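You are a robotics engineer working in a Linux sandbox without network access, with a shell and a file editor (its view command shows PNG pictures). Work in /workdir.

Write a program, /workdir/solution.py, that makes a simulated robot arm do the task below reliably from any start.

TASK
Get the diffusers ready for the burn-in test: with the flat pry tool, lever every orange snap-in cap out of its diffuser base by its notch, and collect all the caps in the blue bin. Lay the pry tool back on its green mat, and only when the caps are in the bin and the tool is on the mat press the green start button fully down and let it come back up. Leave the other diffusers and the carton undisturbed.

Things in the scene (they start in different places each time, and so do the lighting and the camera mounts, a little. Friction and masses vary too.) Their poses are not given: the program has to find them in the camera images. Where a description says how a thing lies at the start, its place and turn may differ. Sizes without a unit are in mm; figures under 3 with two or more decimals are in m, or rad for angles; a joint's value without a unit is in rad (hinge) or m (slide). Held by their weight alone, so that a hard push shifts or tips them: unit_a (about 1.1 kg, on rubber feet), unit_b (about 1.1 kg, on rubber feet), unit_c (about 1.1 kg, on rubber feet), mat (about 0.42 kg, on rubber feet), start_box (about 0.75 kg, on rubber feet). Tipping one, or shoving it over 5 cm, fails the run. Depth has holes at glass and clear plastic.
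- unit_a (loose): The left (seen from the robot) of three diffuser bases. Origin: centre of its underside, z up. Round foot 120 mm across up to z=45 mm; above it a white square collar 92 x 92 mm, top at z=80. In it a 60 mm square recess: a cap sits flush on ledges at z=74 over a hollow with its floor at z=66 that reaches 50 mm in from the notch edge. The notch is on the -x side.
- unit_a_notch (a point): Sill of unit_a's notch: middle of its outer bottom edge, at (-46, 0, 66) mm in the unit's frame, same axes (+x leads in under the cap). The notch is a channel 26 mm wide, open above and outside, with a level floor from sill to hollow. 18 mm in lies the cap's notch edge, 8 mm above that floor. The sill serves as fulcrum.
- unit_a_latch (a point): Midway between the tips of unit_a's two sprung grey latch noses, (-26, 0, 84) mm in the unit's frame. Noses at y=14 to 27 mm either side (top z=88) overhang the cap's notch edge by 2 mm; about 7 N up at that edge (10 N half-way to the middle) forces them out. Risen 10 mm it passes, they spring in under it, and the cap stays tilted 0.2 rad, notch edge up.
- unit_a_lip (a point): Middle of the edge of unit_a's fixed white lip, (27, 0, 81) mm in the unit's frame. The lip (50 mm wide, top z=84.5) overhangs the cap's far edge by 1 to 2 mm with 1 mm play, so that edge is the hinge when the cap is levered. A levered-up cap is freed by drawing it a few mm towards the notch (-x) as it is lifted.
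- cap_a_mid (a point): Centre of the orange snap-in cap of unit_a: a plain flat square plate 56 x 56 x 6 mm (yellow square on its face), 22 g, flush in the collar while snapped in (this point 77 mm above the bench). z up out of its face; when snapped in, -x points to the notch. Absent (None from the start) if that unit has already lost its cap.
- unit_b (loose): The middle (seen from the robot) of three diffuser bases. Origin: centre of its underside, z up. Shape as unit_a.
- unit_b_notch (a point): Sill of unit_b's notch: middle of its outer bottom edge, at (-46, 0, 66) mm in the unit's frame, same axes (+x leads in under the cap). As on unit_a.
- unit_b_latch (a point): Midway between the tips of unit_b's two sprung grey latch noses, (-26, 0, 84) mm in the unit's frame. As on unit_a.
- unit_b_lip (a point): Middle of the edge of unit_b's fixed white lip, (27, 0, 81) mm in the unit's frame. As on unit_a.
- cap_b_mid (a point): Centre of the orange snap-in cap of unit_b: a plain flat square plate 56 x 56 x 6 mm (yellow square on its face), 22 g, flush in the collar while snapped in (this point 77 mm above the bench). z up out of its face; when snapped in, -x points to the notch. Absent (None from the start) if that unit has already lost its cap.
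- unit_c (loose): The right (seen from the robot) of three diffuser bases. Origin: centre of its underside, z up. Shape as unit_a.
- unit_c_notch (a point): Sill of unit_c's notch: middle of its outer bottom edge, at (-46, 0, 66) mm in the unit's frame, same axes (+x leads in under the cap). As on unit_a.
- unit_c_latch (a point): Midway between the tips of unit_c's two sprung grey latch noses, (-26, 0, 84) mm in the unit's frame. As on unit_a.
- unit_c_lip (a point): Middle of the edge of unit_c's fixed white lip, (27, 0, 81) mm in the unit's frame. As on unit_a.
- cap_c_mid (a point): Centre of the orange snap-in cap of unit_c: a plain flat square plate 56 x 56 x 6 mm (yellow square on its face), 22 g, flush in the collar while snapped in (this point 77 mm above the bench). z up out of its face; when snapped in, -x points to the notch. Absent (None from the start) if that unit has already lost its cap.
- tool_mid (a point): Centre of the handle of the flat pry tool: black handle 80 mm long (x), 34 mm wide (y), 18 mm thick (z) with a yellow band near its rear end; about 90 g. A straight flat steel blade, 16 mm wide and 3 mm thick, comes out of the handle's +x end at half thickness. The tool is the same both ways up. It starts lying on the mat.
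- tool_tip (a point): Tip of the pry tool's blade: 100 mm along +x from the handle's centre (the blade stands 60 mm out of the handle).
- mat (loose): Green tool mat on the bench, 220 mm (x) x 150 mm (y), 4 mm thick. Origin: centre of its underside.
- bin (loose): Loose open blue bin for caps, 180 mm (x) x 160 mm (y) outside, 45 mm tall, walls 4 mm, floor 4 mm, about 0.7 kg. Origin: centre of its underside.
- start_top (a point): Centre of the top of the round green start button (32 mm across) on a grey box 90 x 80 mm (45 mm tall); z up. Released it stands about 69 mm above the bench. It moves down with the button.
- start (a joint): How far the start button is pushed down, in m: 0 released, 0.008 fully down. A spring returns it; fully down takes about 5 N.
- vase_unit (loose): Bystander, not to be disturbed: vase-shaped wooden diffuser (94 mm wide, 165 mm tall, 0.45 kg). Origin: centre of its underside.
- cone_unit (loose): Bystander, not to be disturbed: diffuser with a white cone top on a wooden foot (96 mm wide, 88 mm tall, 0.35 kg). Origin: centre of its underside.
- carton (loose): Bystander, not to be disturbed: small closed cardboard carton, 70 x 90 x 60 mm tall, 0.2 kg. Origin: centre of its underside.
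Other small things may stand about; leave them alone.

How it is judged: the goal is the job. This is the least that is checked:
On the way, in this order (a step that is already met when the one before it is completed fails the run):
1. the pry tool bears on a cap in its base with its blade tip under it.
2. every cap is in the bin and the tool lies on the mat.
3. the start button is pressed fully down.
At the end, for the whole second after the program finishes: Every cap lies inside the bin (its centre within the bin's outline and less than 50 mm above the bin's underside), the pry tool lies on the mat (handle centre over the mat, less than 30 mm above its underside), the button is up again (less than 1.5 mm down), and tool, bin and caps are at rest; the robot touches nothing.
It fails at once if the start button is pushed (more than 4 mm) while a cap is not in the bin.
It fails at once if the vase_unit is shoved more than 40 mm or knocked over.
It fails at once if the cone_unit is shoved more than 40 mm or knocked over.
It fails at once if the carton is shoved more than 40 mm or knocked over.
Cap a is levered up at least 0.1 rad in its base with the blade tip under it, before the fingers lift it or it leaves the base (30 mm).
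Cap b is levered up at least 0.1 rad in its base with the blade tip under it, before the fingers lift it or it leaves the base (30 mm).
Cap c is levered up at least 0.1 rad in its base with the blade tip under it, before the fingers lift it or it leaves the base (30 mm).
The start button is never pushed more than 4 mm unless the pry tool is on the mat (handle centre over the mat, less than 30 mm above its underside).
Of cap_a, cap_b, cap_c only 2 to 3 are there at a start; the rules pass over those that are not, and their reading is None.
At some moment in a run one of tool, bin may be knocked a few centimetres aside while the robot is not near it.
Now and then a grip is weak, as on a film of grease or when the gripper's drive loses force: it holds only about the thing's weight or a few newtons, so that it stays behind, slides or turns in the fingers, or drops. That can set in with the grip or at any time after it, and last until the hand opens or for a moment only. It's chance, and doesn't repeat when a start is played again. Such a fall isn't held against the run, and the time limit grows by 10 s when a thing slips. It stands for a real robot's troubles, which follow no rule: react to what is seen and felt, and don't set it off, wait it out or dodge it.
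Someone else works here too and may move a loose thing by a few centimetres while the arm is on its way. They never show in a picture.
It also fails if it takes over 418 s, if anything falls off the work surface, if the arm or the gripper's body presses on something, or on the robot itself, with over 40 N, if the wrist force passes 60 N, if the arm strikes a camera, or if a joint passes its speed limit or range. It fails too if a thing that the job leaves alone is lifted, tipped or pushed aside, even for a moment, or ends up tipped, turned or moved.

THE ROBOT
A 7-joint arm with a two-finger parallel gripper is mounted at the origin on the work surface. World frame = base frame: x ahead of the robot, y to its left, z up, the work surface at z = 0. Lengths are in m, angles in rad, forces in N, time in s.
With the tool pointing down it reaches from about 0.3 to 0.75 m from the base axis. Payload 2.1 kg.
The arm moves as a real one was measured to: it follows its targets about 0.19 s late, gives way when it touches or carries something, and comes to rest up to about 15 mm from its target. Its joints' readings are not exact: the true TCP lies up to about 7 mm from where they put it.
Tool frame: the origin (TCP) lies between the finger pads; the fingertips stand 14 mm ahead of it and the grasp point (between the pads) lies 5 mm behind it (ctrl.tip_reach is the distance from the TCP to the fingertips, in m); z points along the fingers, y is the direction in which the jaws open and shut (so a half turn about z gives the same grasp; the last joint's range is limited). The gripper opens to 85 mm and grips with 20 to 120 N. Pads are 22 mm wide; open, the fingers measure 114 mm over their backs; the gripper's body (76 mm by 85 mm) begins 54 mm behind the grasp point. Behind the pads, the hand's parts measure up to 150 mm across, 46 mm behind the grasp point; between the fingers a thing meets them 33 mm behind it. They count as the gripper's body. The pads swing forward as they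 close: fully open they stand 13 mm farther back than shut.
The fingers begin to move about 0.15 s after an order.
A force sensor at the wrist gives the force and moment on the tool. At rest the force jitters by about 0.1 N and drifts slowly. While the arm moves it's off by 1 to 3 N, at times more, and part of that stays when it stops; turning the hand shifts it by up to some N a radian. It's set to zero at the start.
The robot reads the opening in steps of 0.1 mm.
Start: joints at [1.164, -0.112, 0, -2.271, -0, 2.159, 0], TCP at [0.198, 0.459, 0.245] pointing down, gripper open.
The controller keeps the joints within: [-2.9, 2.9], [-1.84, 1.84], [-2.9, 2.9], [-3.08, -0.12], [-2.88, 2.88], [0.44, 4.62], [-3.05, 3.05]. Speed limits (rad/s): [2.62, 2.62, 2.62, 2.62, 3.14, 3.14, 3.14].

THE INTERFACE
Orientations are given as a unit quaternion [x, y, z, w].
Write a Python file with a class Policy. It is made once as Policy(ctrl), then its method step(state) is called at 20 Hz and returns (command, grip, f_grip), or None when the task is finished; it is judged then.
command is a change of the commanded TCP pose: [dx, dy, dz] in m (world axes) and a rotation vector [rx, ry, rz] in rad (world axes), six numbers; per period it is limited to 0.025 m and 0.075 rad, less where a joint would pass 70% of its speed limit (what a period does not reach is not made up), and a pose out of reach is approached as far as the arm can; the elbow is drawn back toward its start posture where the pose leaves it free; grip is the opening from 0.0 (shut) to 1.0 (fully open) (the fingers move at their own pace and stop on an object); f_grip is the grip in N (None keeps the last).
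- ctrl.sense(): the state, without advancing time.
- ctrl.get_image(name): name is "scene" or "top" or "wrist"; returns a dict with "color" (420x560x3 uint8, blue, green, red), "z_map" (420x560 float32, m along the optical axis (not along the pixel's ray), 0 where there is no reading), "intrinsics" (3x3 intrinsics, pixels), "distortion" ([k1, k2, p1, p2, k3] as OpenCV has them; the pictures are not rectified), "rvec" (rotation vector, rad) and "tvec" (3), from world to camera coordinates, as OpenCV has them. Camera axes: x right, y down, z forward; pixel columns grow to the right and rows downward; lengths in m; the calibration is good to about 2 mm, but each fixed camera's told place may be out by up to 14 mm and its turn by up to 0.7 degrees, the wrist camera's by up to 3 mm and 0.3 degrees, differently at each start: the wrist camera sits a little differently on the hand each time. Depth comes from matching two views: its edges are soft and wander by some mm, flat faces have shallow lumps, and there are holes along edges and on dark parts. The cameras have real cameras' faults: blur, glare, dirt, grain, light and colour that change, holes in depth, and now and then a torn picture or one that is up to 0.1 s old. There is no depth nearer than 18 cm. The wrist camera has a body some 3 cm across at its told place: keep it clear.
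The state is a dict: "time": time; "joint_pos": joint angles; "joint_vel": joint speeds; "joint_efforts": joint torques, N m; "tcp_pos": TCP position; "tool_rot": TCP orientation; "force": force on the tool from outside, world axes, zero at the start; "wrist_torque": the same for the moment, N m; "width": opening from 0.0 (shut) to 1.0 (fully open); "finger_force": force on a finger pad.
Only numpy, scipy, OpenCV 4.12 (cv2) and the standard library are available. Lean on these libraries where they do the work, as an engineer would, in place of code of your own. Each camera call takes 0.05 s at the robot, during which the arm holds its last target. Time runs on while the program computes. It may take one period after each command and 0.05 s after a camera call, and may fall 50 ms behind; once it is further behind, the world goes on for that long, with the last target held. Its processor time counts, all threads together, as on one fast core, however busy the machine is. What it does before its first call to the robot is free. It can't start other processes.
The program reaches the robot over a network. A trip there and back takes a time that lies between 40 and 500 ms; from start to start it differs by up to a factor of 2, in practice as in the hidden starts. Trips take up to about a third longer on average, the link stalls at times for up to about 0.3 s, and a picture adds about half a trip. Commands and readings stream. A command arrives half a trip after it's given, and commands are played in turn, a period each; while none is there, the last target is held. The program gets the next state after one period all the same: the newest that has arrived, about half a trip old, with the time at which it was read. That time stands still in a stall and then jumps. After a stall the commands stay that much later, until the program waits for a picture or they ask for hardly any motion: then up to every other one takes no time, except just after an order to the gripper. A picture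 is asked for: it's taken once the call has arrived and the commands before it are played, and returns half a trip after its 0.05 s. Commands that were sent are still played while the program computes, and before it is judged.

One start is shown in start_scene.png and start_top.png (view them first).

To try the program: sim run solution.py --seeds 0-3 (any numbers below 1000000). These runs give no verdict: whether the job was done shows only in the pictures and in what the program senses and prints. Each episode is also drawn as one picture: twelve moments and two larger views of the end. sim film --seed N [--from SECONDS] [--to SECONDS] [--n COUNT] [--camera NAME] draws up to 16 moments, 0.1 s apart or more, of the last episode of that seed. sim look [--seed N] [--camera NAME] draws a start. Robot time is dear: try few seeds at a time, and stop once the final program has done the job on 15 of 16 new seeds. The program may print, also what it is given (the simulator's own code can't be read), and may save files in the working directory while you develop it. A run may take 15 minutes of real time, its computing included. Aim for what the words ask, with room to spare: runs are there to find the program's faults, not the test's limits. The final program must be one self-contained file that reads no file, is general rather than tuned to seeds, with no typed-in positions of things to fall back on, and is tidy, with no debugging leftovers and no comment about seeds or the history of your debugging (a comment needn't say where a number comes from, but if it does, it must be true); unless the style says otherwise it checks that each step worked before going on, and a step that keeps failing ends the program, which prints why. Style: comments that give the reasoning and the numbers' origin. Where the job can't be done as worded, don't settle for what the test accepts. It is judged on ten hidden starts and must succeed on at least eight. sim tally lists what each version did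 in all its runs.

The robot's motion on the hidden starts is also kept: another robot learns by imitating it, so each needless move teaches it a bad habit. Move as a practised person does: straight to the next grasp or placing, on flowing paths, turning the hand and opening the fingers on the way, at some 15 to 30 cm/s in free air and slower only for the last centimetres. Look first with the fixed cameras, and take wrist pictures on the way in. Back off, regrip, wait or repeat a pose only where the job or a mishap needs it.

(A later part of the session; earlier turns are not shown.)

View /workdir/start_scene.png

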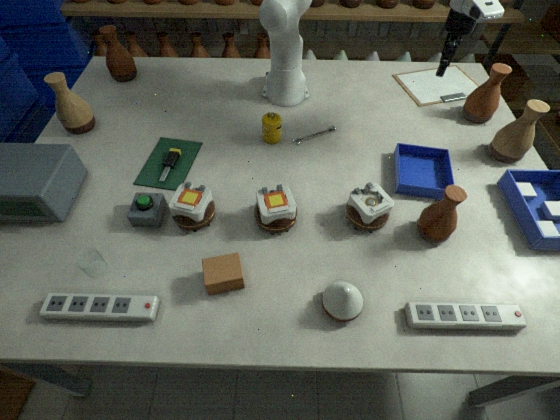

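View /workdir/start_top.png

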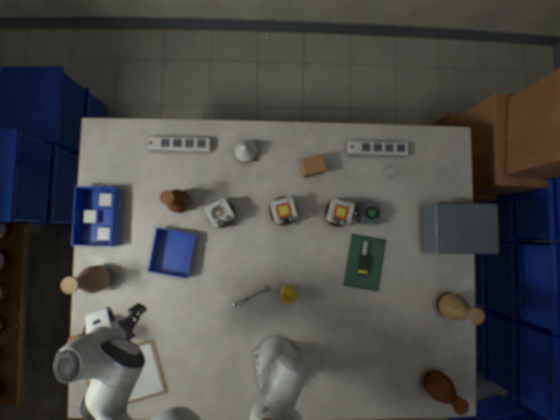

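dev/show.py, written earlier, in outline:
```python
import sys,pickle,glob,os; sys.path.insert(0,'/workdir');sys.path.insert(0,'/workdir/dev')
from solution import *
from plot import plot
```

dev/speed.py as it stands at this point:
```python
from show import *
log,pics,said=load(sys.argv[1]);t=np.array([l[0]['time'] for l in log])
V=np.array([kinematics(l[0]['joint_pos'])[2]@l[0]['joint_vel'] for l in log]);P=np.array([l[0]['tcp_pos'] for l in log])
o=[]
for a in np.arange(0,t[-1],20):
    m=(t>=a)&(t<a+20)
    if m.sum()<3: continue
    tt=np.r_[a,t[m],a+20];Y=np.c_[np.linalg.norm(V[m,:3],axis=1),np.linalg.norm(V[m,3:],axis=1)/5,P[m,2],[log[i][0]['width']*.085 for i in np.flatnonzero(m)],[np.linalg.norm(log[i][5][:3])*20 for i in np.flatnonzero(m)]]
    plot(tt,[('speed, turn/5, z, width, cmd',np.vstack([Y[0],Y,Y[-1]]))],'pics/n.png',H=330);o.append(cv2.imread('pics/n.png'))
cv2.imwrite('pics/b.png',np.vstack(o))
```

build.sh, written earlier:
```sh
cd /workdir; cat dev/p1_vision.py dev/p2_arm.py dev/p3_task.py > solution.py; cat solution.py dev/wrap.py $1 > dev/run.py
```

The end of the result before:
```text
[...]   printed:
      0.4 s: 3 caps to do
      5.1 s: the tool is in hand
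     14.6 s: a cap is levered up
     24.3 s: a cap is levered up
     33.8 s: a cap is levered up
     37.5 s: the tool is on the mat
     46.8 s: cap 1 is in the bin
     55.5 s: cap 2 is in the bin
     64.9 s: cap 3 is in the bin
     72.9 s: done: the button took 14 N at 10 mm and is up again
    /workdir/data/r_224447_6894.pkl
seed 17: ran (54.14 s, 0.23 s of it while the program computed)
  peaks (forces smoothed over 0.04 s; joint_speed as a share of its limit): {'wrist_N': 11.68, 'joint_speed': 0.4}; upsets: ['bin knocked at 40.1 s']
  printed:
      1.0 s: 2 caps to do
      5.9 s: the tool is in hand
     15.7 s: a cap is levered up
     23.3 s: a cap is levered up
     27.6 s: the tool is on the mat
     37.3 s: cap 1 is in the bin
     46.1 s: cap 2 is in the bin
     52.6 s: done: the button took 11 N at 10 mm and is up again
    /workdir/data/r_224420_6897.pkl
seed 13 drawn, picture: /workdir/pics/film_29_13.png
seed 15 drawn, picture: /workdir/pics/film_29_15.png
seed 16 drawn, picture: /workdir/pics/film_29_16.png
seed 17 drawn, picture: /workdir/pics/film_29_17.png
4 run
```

```bash
cd /workdir && sed -i '1{/^$/d}' dev/p2_arm.py dev/p3_task.py && sh dev/build.sh && cat > dev/t11.py <<'E'
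from show import *
lim=np.array([2.62]*4+[3.14]*3)
for id_ in sys.argv[1:]:
    log,pics,said=load(id_)
    v=np.array([np.abs(l[0]['joint_vel'])/lim for l in log]); 
    for j in range(7):
        i=v[:,j].argmax(); print(id_,j,'%.2f'%v[i,j],'t=%.1f'%log[i][0]['time'],log[i][2])
E
python3 dev/t11.py 6892 6894; python3 dev/speed.py 6894
```

View /workdir/pics/b.png

View /workdir/pics/film_29_13.png

```text
6892 0 0.63 t=25.6 [ 0.4648 -0.0394  0.0565  0.1488  0.3743 -0.0281]
6892 1 0.24 t=8.5 [ 0.3704 -0.3695  0.1015 -0.2382  0.0197  0.0037]
6892 2 0.65 t=25.0 [ 0.4691 -0.0371  0.0582  0.151   0.3676 -0.0109]
6892 3 0.30 t=52.5 [0.5743 0.3031 0.1596 0.5191 0.0947 0.0009]
6892 4 0.48 t=24.7 [ 0.4682 -0.0367  0.0638  0.1507  0.2902  0.0033]
6892 5 0.31 t=25.1 [ 0.4691 -0.0371  0.0576  0.1534  0.3838 -0.0203]
6892 6 0.43 t=17.6 [ 0.4904 -0.1593  0.125  -0.2445  0.2802 -0.0034]
6894 0 0.67 t=14.5 [ 0.4313 -0.1504  0.0607 -0.1798  0.3637 -0.038 ]
6894 1 0.23 t=6.0 [0.4056 0.3593 0.0964 0.1225 0.0276 0.0025]
6894 2 0.69 t=14.6 [ 0.4312 -0.1501  0.0614 -0.1875  0.347  -0.0308]
6894 3 0.34 t=27.4 [0.5588 0.0628 0.1946 0.2805 0.0665 0.0022]
6894 4 0.61 t=14.7 [ 0.4306 -0.1512  0.0634 -0.1681  0.3138 -0.0212]
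6894 5 0.45 t=27.4 [0.5588 0.0628 0.1946 0.2805 0.0665 0.0022]
6894 6 0.49 t=14.8 [ 0.4299 -0.1513  0.0649 -0.1631  0.2987 -0.0196]
```

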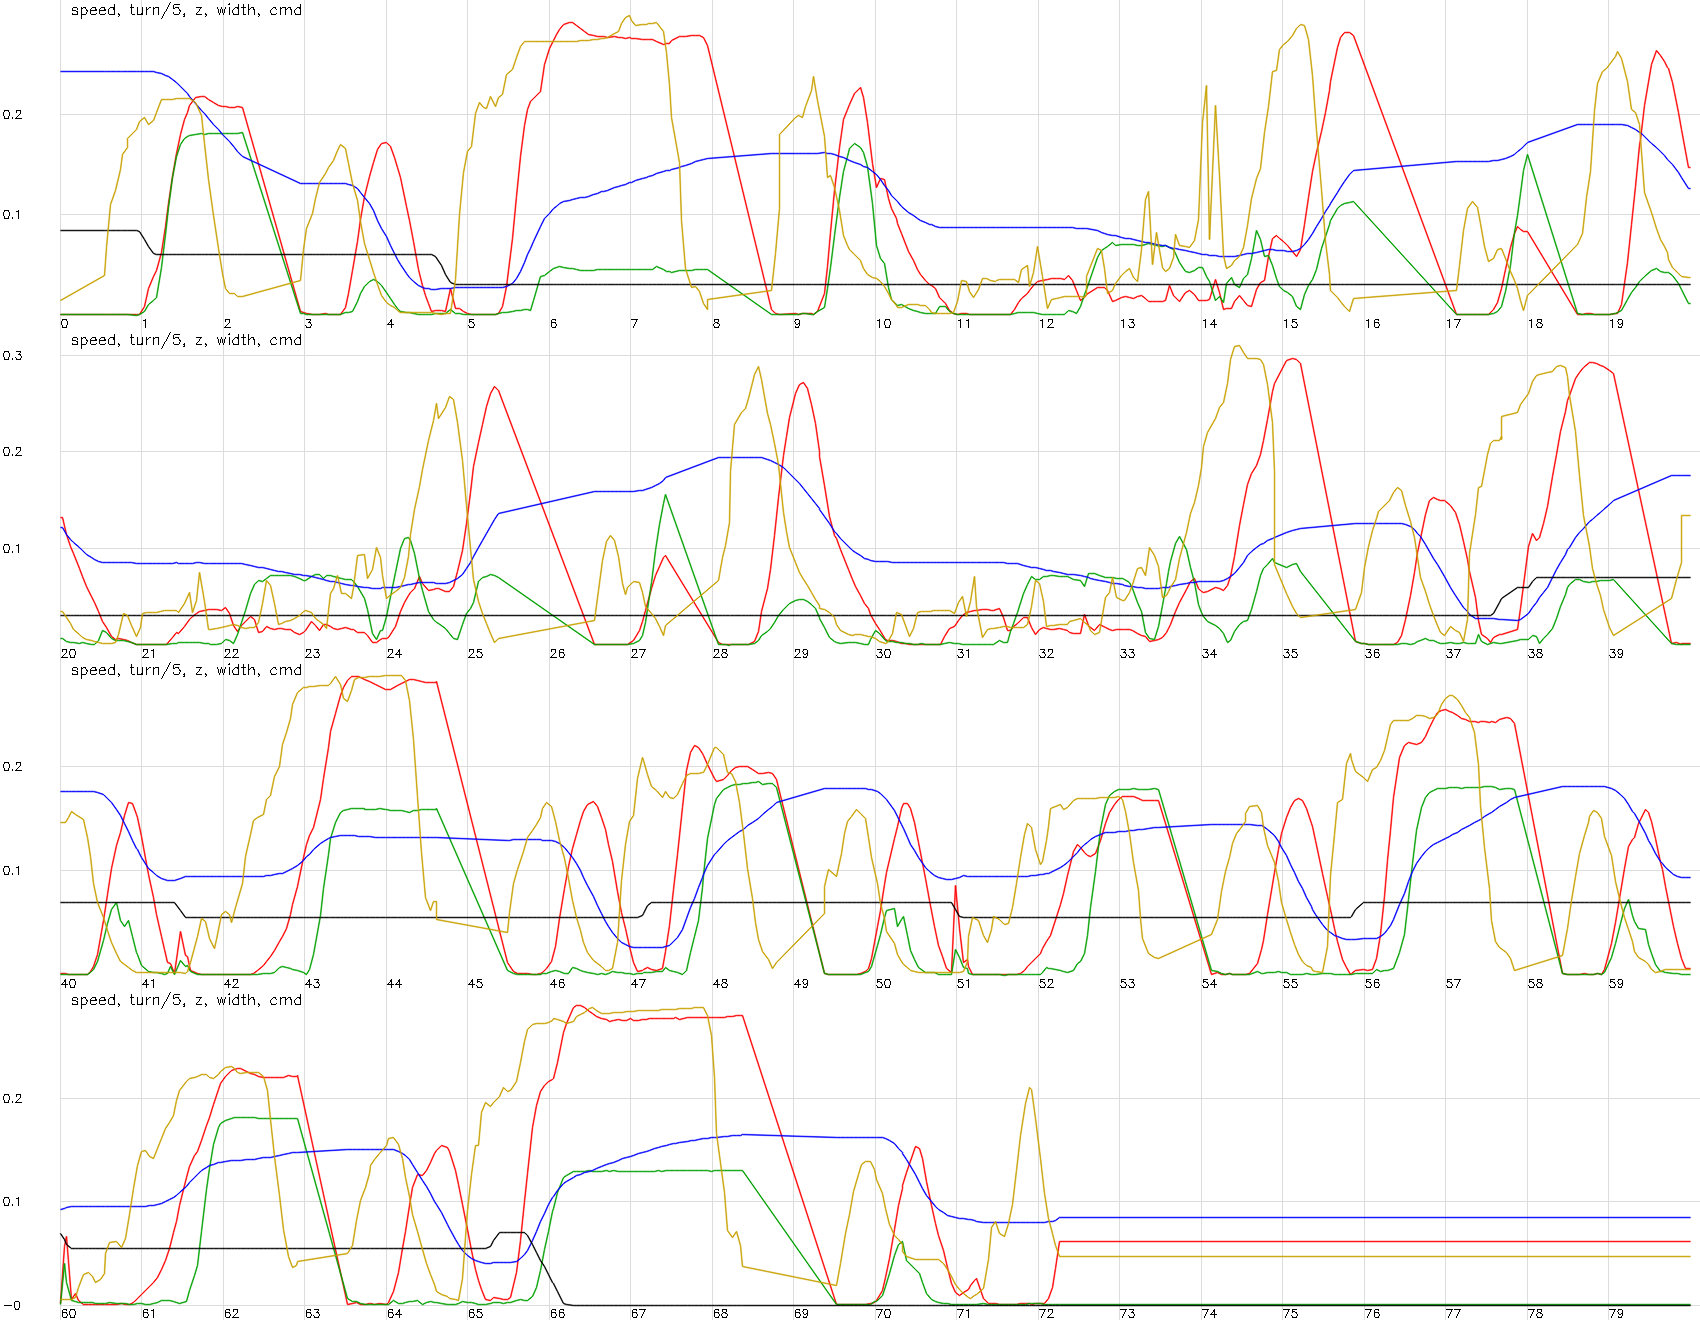

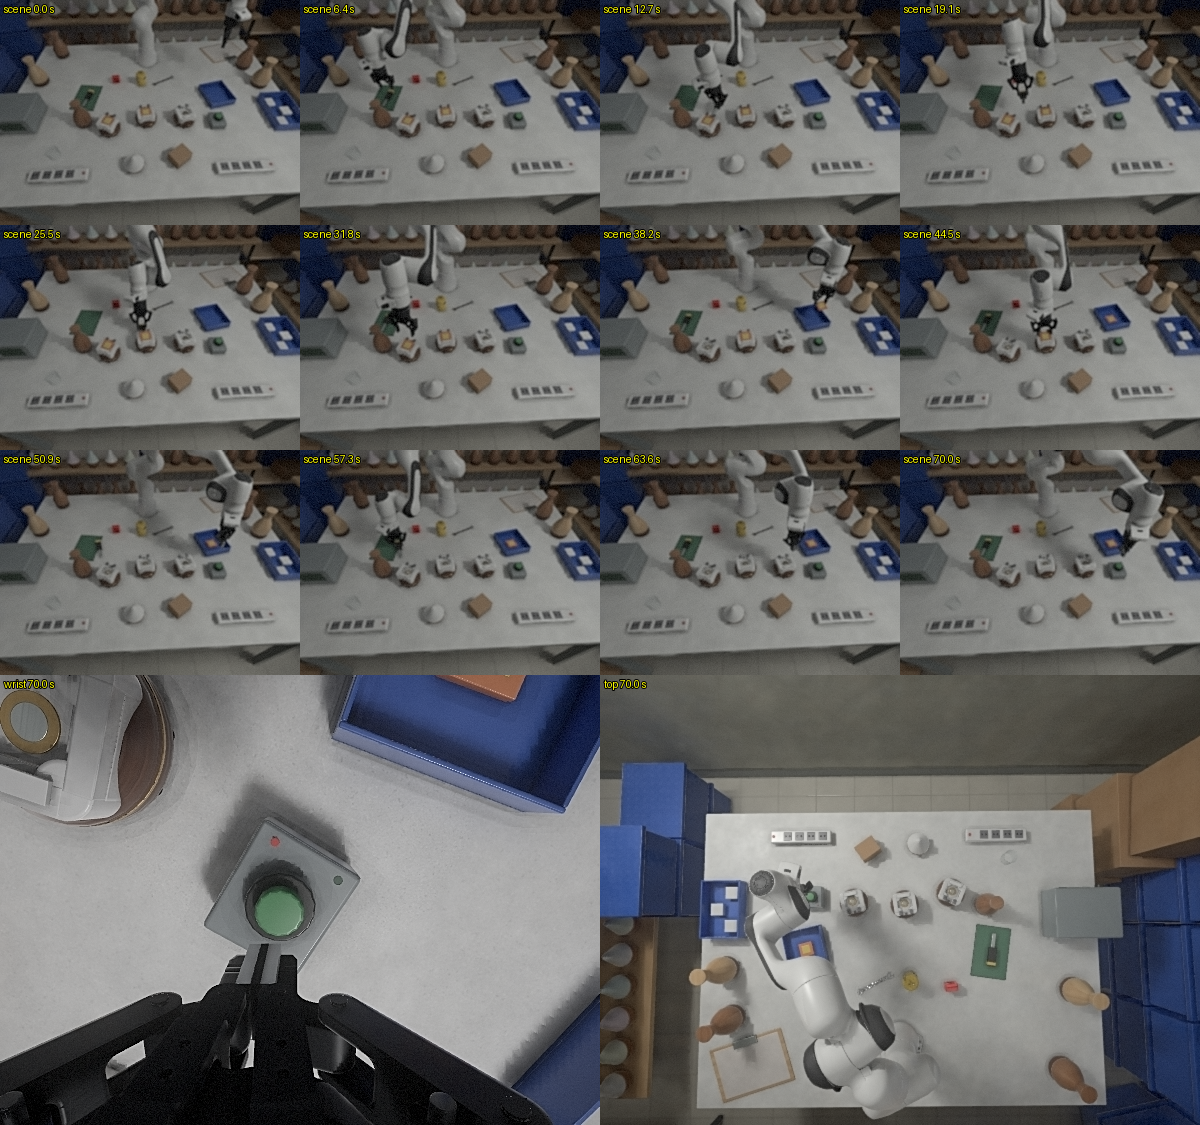

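```bash
cd /workdir && cat > dev/t12.py <<'E'
from show import *
log,pics,said=load(sys.argv[1]); t0,t1=map(float,sys.argv[2:4])
for l in log:
    if t0<l[0]['time']<t1:
        q=l[0]['joint_pos']; print('%.2f'%l[0]['time'],np.round(q,2),np.round(l[0]['joint_vel'],1),'sv %.3f'%np.linalg.svd(kinematics(q)[2])[1][-1], np.round(l[2][3:],3))
E
python3 dev/t12.py 6894 12.5 15.4; python3 dev/show.py 6894 8 29
```

View /workdir/pics/a.png

```text
12.52 [-0.17  0.1  -0.15 -2.48  0.01  2.51 -0.12] [-0.1  0.   0.1  0.   0.   0.1  0. ] sv 0.216 [-0.203 -0.075 -0.001]
12.57 [-0.18  0.1  -0.15 -2.49  0.01  2.51 -0.12] [-0.1 -0.   0.1 -0.   0.   0.1  0. ] sv 0.216 [-0.203 -0.071 -0.001]
12.59 [-0.18  0.1  -0.14 -2.49  0.01  2.51 -0.12] [-0.1  0.   0.1 -0.1  0.   0.2 -0. ] sv 0.216 [-0.203 -0.069 -0.001]
12.59 [-0.18  0.1  -0.14 -2.49  0.01  2.51 -0.12] [-0.1  0.   0.1 -0.1  0.   0.2 -0. ] sv 0.216 [-0.203 -0.069 -0.001]
12.72 [-0.18  0.09 -0.14 -2.51  0.01  2.56 -0.13] [-0.1 -0.   0.  -0.2  0.1  0.5 -0.1] sv 0.215 [-0.202 -0.041 -0.001]
12.78 [-0.19  0.09 -0.13 -2.52  0.02  2.58 -0.13] [-0.1 -0.   0.  -0.3  0.1  0.5 -0.1] sv 0.214 [-0.202 -0.025 -0.001]
12.82 [-0.19  0.09 -0.13 -2.53  0.02  2.61 -0.14] [-0.1 -0.1  0.  -0.3  0.1  0.6 -0.1] sv 0.213 [-0.202 -0.012 -0.001]
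12.86 [-0.19  0.09 -0.13 -2.54  0.02  2.63 -0.14] [-0.1 -0.1  0.  -0.3  0.1  0.6 -0.1] sv 0.211 [-0.202  0.002 -0.   ]
12.91 [-0.19  0.08 -0.13 -2.56  0.03  2.66 -0.14] [-0.1 -0.1  0.  -0.3  0.1  0.6 -0.1] sv 0.208 [-0.202  0.02  -0.   ]
12.95 [-0.2   0.08 -0.13 -2.57  0.03  2.68 -0.15] [-0.1 -0.1  0.1 -0.3  0.1  0.6 -0.1] sv 0.204 [-0.202  0.035 -0.   ]
13.03 [-0.2   0.07 -0.12 -2.59  0.04  2.73 -0.16] [-0.  -0.1  0.1 -0.3  0.1  0.6 -0.1] sv 0.195 [-0.201  0.061  0.   ]
13.07 [-0.2   0.07 -0.12 -2.61  0.05  2.76 -0.16] [-0.  -0.1  0.1 -0.3  0.2  0.6 -0.1] sv 0.187 [-0.201  0.079  0.   ]
13.12 [-0.2   0.07 -0.12 -2.62  0.06  2.79 -0.17] [-0.  -0.   0.1 -0.3  0.2  0.6 -0.2] sv 0.178 [-0.201  0.096  0.   ]
13.17 [-0.21  0.07 -0.11 -2.63  0.07  2.81 -0.18] [-0.  -0.   0.1 -0.3  0.2  0.6 -0.2] sv 0.169 [-0.201  0.111  0.   ]
13.22 [-0.21  0.07 -0.11 -2.65  0.08  2.85 -0.19] [-0.  -0.   0.1 -0.3  0.3  0.6 -0.2] sv 0.156 [-0.2    0.131  0.001]
13.28 [-0.21  0.07 -0.11 -2.66  0.1   2.88 -0.21] [-0.   0.   0.1 -0.3  0.4  0.6 -0.3] sv 0.144 [-0.2    0.149  0.001]
13.32 [-0.21  0.07 -0.1  -2.68  0.12  2.91 -0.22] [-0.1  0.   0.1 -0.3  0.4  0.6 -0.4] sv 0.131 [-0.2    0.166  0.002]
13.36 [-0.22  0.07 -0.09 -2.69  0.13  2.93 -0.24] [-0.1  0.   0.2 -0.3  0.5  0.6 -0.4] sv 0.123 [-0.2    0.178  0.002]
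13.41 [-0.22  0.07 -0.09 -2.7   0.16  2.96 -0.26] [-0.1  0.   0.2 -0.2  0.6  0.6 -0.5] sv 0.110 [-0.199  0.196  0.003]
13.46 [-0.23  0.07 -0.07 -2.71  0.2   2.99 -0.29] [-0.2  0.   0.3 -0.2  0.8  0.6 -0.7] sv 0.097 [-0.199  0.213  0.004]
13.53 [-0.24  0.07 -0.04 -2.72  0.26  3.02 -0.34] [-0.3  0.1  0.5 -0.2  1.1  0.6 -0.9] sv 0.081 [-0.198  0.236  0.006]
13.56 [-0.26  0.07 -0.03 -2.73  0.3   3.04 -0.38] [-0.4  0.1  0.7 -0.2  1.3  0.6 -1.1] sv 0.074 [-0.198  0.248  0.006]
13.62 [-0.29  0.08  0.02 -2.74  0.38  3.08 -0.45] [-0.7  0.1  1.  -0.1  1.6  0.6 -1.3] sv 0.062 [-0.197  0.266  0.008]
13.67 [-0.33  0.08  0.08 -2.74  0.46  3.1  -0.52] [-0.9  0.1  1.2 -0.   1.7  0.5 -1.4] sv 0.053 [-0.195  0.283  0.008]
13.68 [-0.35  0.09  0.1  -2.74  0.49  3.11 -0.54] [-1.   0.1  1.3 -0.   1.6  0.5 -1.4] sv 0.051 [-0.195  0.288  0.007]
13.73 [-0.4   0.09  0.17 -2.74  0.57  3.14 -0.61] [-1.1  0.1  1.4  0.   1.5  0.4 -1.3] sv 0.045 [-0.193  0.302  0.007]
13.81 [-0.49  0.1   0.28 -2.74  0.67  3.17 -0.7 ] [-1.3  0.1  1.5  0.   1.3  0.4 -1.1] sv 0.039 [-0.194  0.32   0.005]
13.86 [-0.55  0.11  0.35 -2.74  0.73  3.19 -0.75] [-1.4  0.2  1.6  0.   1.1  0.5 -1. ] sv 0.036 [-0.196  0.33   0.003]
13.93 [-0.65  0.13  0.47 -2.74  0.8   3.22 -0.81] [-1.5  0.2  1.7  0.   0.9  0.5 -0.8] sv 0.033 [-0.199  0.343 -0.001]
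13.97 [-0.72  0.14  0.54 -2.74  0.83  3.25 -0.84] [-1.6  0.3  1.8 -0.   0.6  0.6 -0.6] sv 0.032 [-0.199  0.351 -0.005]
14.02 [-0.8   0.15  0.63 -2.74  0.85  3.28 -0.86] [-1.7  0.3  1.7 -0.   0.3  0.6 -0.4] sv 0.033 [-0.198  0.362 -0.011]
14.07 [-0.88  0.17  0.71 -2.75  0.86  3.31 -0.87] [-1.6  0.3  1.6 -0.1  0.   0.6 -0.1] sv 0.037 [-0.195  0.372 -0.015]
14.11 [-0.94  0.18  0.77 -2.75  0.86  3.33 -0.88] [-1.3  0.3  1.3 -0.1 -0.1  0.5 -0. ] sv 0.041 [-0.197  0.379 -0.015]
14.18 [-1.01  0.2   0.83 -2.75  0.84  3.35 -0.88] [-0.7  0.2  0.6 -0.  -0.2  0.2  0. ] sv 0.048 [-0.198  0.387 -0.014]
14.22 [-1.03  0.21  0.85 -2.75  0.83  3.35 -0.88] [-0.1  0.   0.   0.  -0.2  0.   0. ] sv 0.050 [-0.195  0.388 -0.013]
14.28 [-1.02  0.21  0.84 -2.75  0.83  3.35 -0.88] [ 0.3 -0.1 -0.3  0.   0.  -0.  -0. ] sv 0.050 [-0.192  0.388 -0.015]
14.32 [-1.    0.2   0.82 -2.75  0.83  3.35 -0.88] [ 0.8 -0.1 -0.7  0.  -0.  -0.1  0. ] sv 0.048 [-0.188  0.386 -0.019]
14.38 [-0.94  0.19  0.76 -2.75  0.83  3.34 -0.88] [ 1.3 -0.2 -1.2  0.   0.  -0.2  0.1] sv 0.044 [-0.179  0.381 -0.027]
14.42 [-0.88  0.18  0.7  -2.75  0.83  3.33 -0.87] [ 1.5 -0.3 -1.4  0.  -0.  -0.3  0.2] sv 0.041 [-0.175  0.376 -0.033]
14.47 [-0.8   0.17  0.62 -2.75  0.82  3.31 -0.86] [ 1.7 -0.3 -1.6 -0.  -0.1 -0.3  0.4] sv 0.036 [-0.174  0.371 -0.037]
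14.53 [-0.7   0.15  0.52 -2.75  0.81  3.29 -0.83] [ 1.7 -0.2 -1.8 -0.  -0.4 -0.4  0.6] sv 0.031 [-0.18   0.364 -0.038]
14.57 [-0.63  0.14  0.45 -2.75  0.78  3.28 -0.8 ] [ 1.7 -0.2 -1.8 -0.  -0.7 -0.5  0.8] sv 0.030 [-0.185  0.357 -0.036]
14.62 [-0.54  0.13  0.36 -2.75  0.74  3.25 -0.76] [ 1.5 -0.2 -1.8 -0.  -1.1 -0.6  0.9] sv 0.029 [-0.188  0.347 -0.031]
14.68 [-0.46  0.12  0.25 -2.75  0.67  3.21 -0.7 ] [ 1.3 -0.2 -1.7 -0.  -1.6 -0.7  1. ] sv 0.032 [-0.179  0.33  -0.025]
14.72 [-0.41  0.1   0.17 -2.75  0.58  3.18 -0.64] [ 1.  -0.3 -1.5 -0.  -1.9 -0.6  1.4] sv 0.037 [-0.168  0.314 -0.021]
14.78 [-0.36  0.09  0.11 -2.76  0.48  3.15 -0.57] [ 0.8 -0.2 -1.2 -0.1 -1.9 -0.5  1.5] sv 0.043 [-0.163  0.299 -0.02 ]
14.82 [-0.33  0.08  0.06 -2.76  0.4   3.12 -0.5 ] [ 0.6 -0.2 -0.8 -0.1 -1.5 -0.4  1.3] sv 0.048 [-0.165  0.284 -0.019]
14.88 [-0.3   0.07  0.02 -2.77  0.33  3.11 -0.44] [ 0.4 -0.2 -0.5 -0.1 -1.  -0.2  0.9] sv 0.052 [-0.169  0.271 -0.018]
14.93 [-0.29  0.07  0.   -2.78  0.29  3.1  -0.4 ] [ 0.2 -0.1 -0.3 -0.2 -0.7 -0.1  0.6] sv 0.054 [-0.174  0.261 -0.018]
14.97 [-0.28  0.06 -0.01 -2.78  0.27  3.1  -0.38] [ 0.1 -0.1 -0.2 -0.2 -0.5 -0.1  0.5] sv 0.055 [-0.176  0.255 -0.017]
15.02 [-0.28  0.05 -0.02 -2.79  0.25  3.09 -0.36] [ 0.1 -0.1 -0.1 -0.2 -0.4 -0.1  0.3] sv 0.056 [-0.179  0.249 -0.017]
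15.07 [-0.28  0.05 -0.02 -2.8   0.23  3.09 -0.34] [ 0.  -0.1 -0.1 -0.2 -0.3 -0.1  0.3] sv 0.057 [-0.18   0.243 -0.017]
15.12 [-0.28  0.04 -0.03 -2.81  0.22  3.08 -0.33] [-0.  -0.2 -0.1 -0.1 -0.3 -0.1  0.2] sv 0.059 [-0.181  0.238 -0.016]
15.17 [-0.28  0.03 -0.03 -2.81  0.21  3.08 -0.32] [-0.  -0.2 -0.1 -0.1 -0.2 -0.1  0.1] sv 0.060 [-0.181  0.235 -0.016]
15.22 [-0.28  0.02 -0.03 -2.82  0.2   3.07 -0.32] [-0.  -0.3 -0.  -0.1 -0.  -0.1 -0. ] sv 0.062 [-0.18   0.234 -0.015]
15.28 [-0.28 -0.   -0.03 -2.83  0.2   3.06 -0.32] [ 0.  -0.4 -0.  -0.1 -0.  -0.1 -0. ] sv 0.064 [-0.182  0.238 -0.014]
15.32 [-0.28 -0.02 -0.03 -2.83  0.2   3.05 -0.32] [ 0.  -0.4 -0.  -0.1  0.  -0.2 -0. ] sv 0.068 [-0.183  0.244 -0.012]
15.37 [-0.27 -0.04 -0.04 -2.84  0.2   3.05 -0.32] [ 0.  -0.4 -0.1 -0.   0.  -0.2  0. ] sv 0.072 [-0.184  0.25  -0.011]
```

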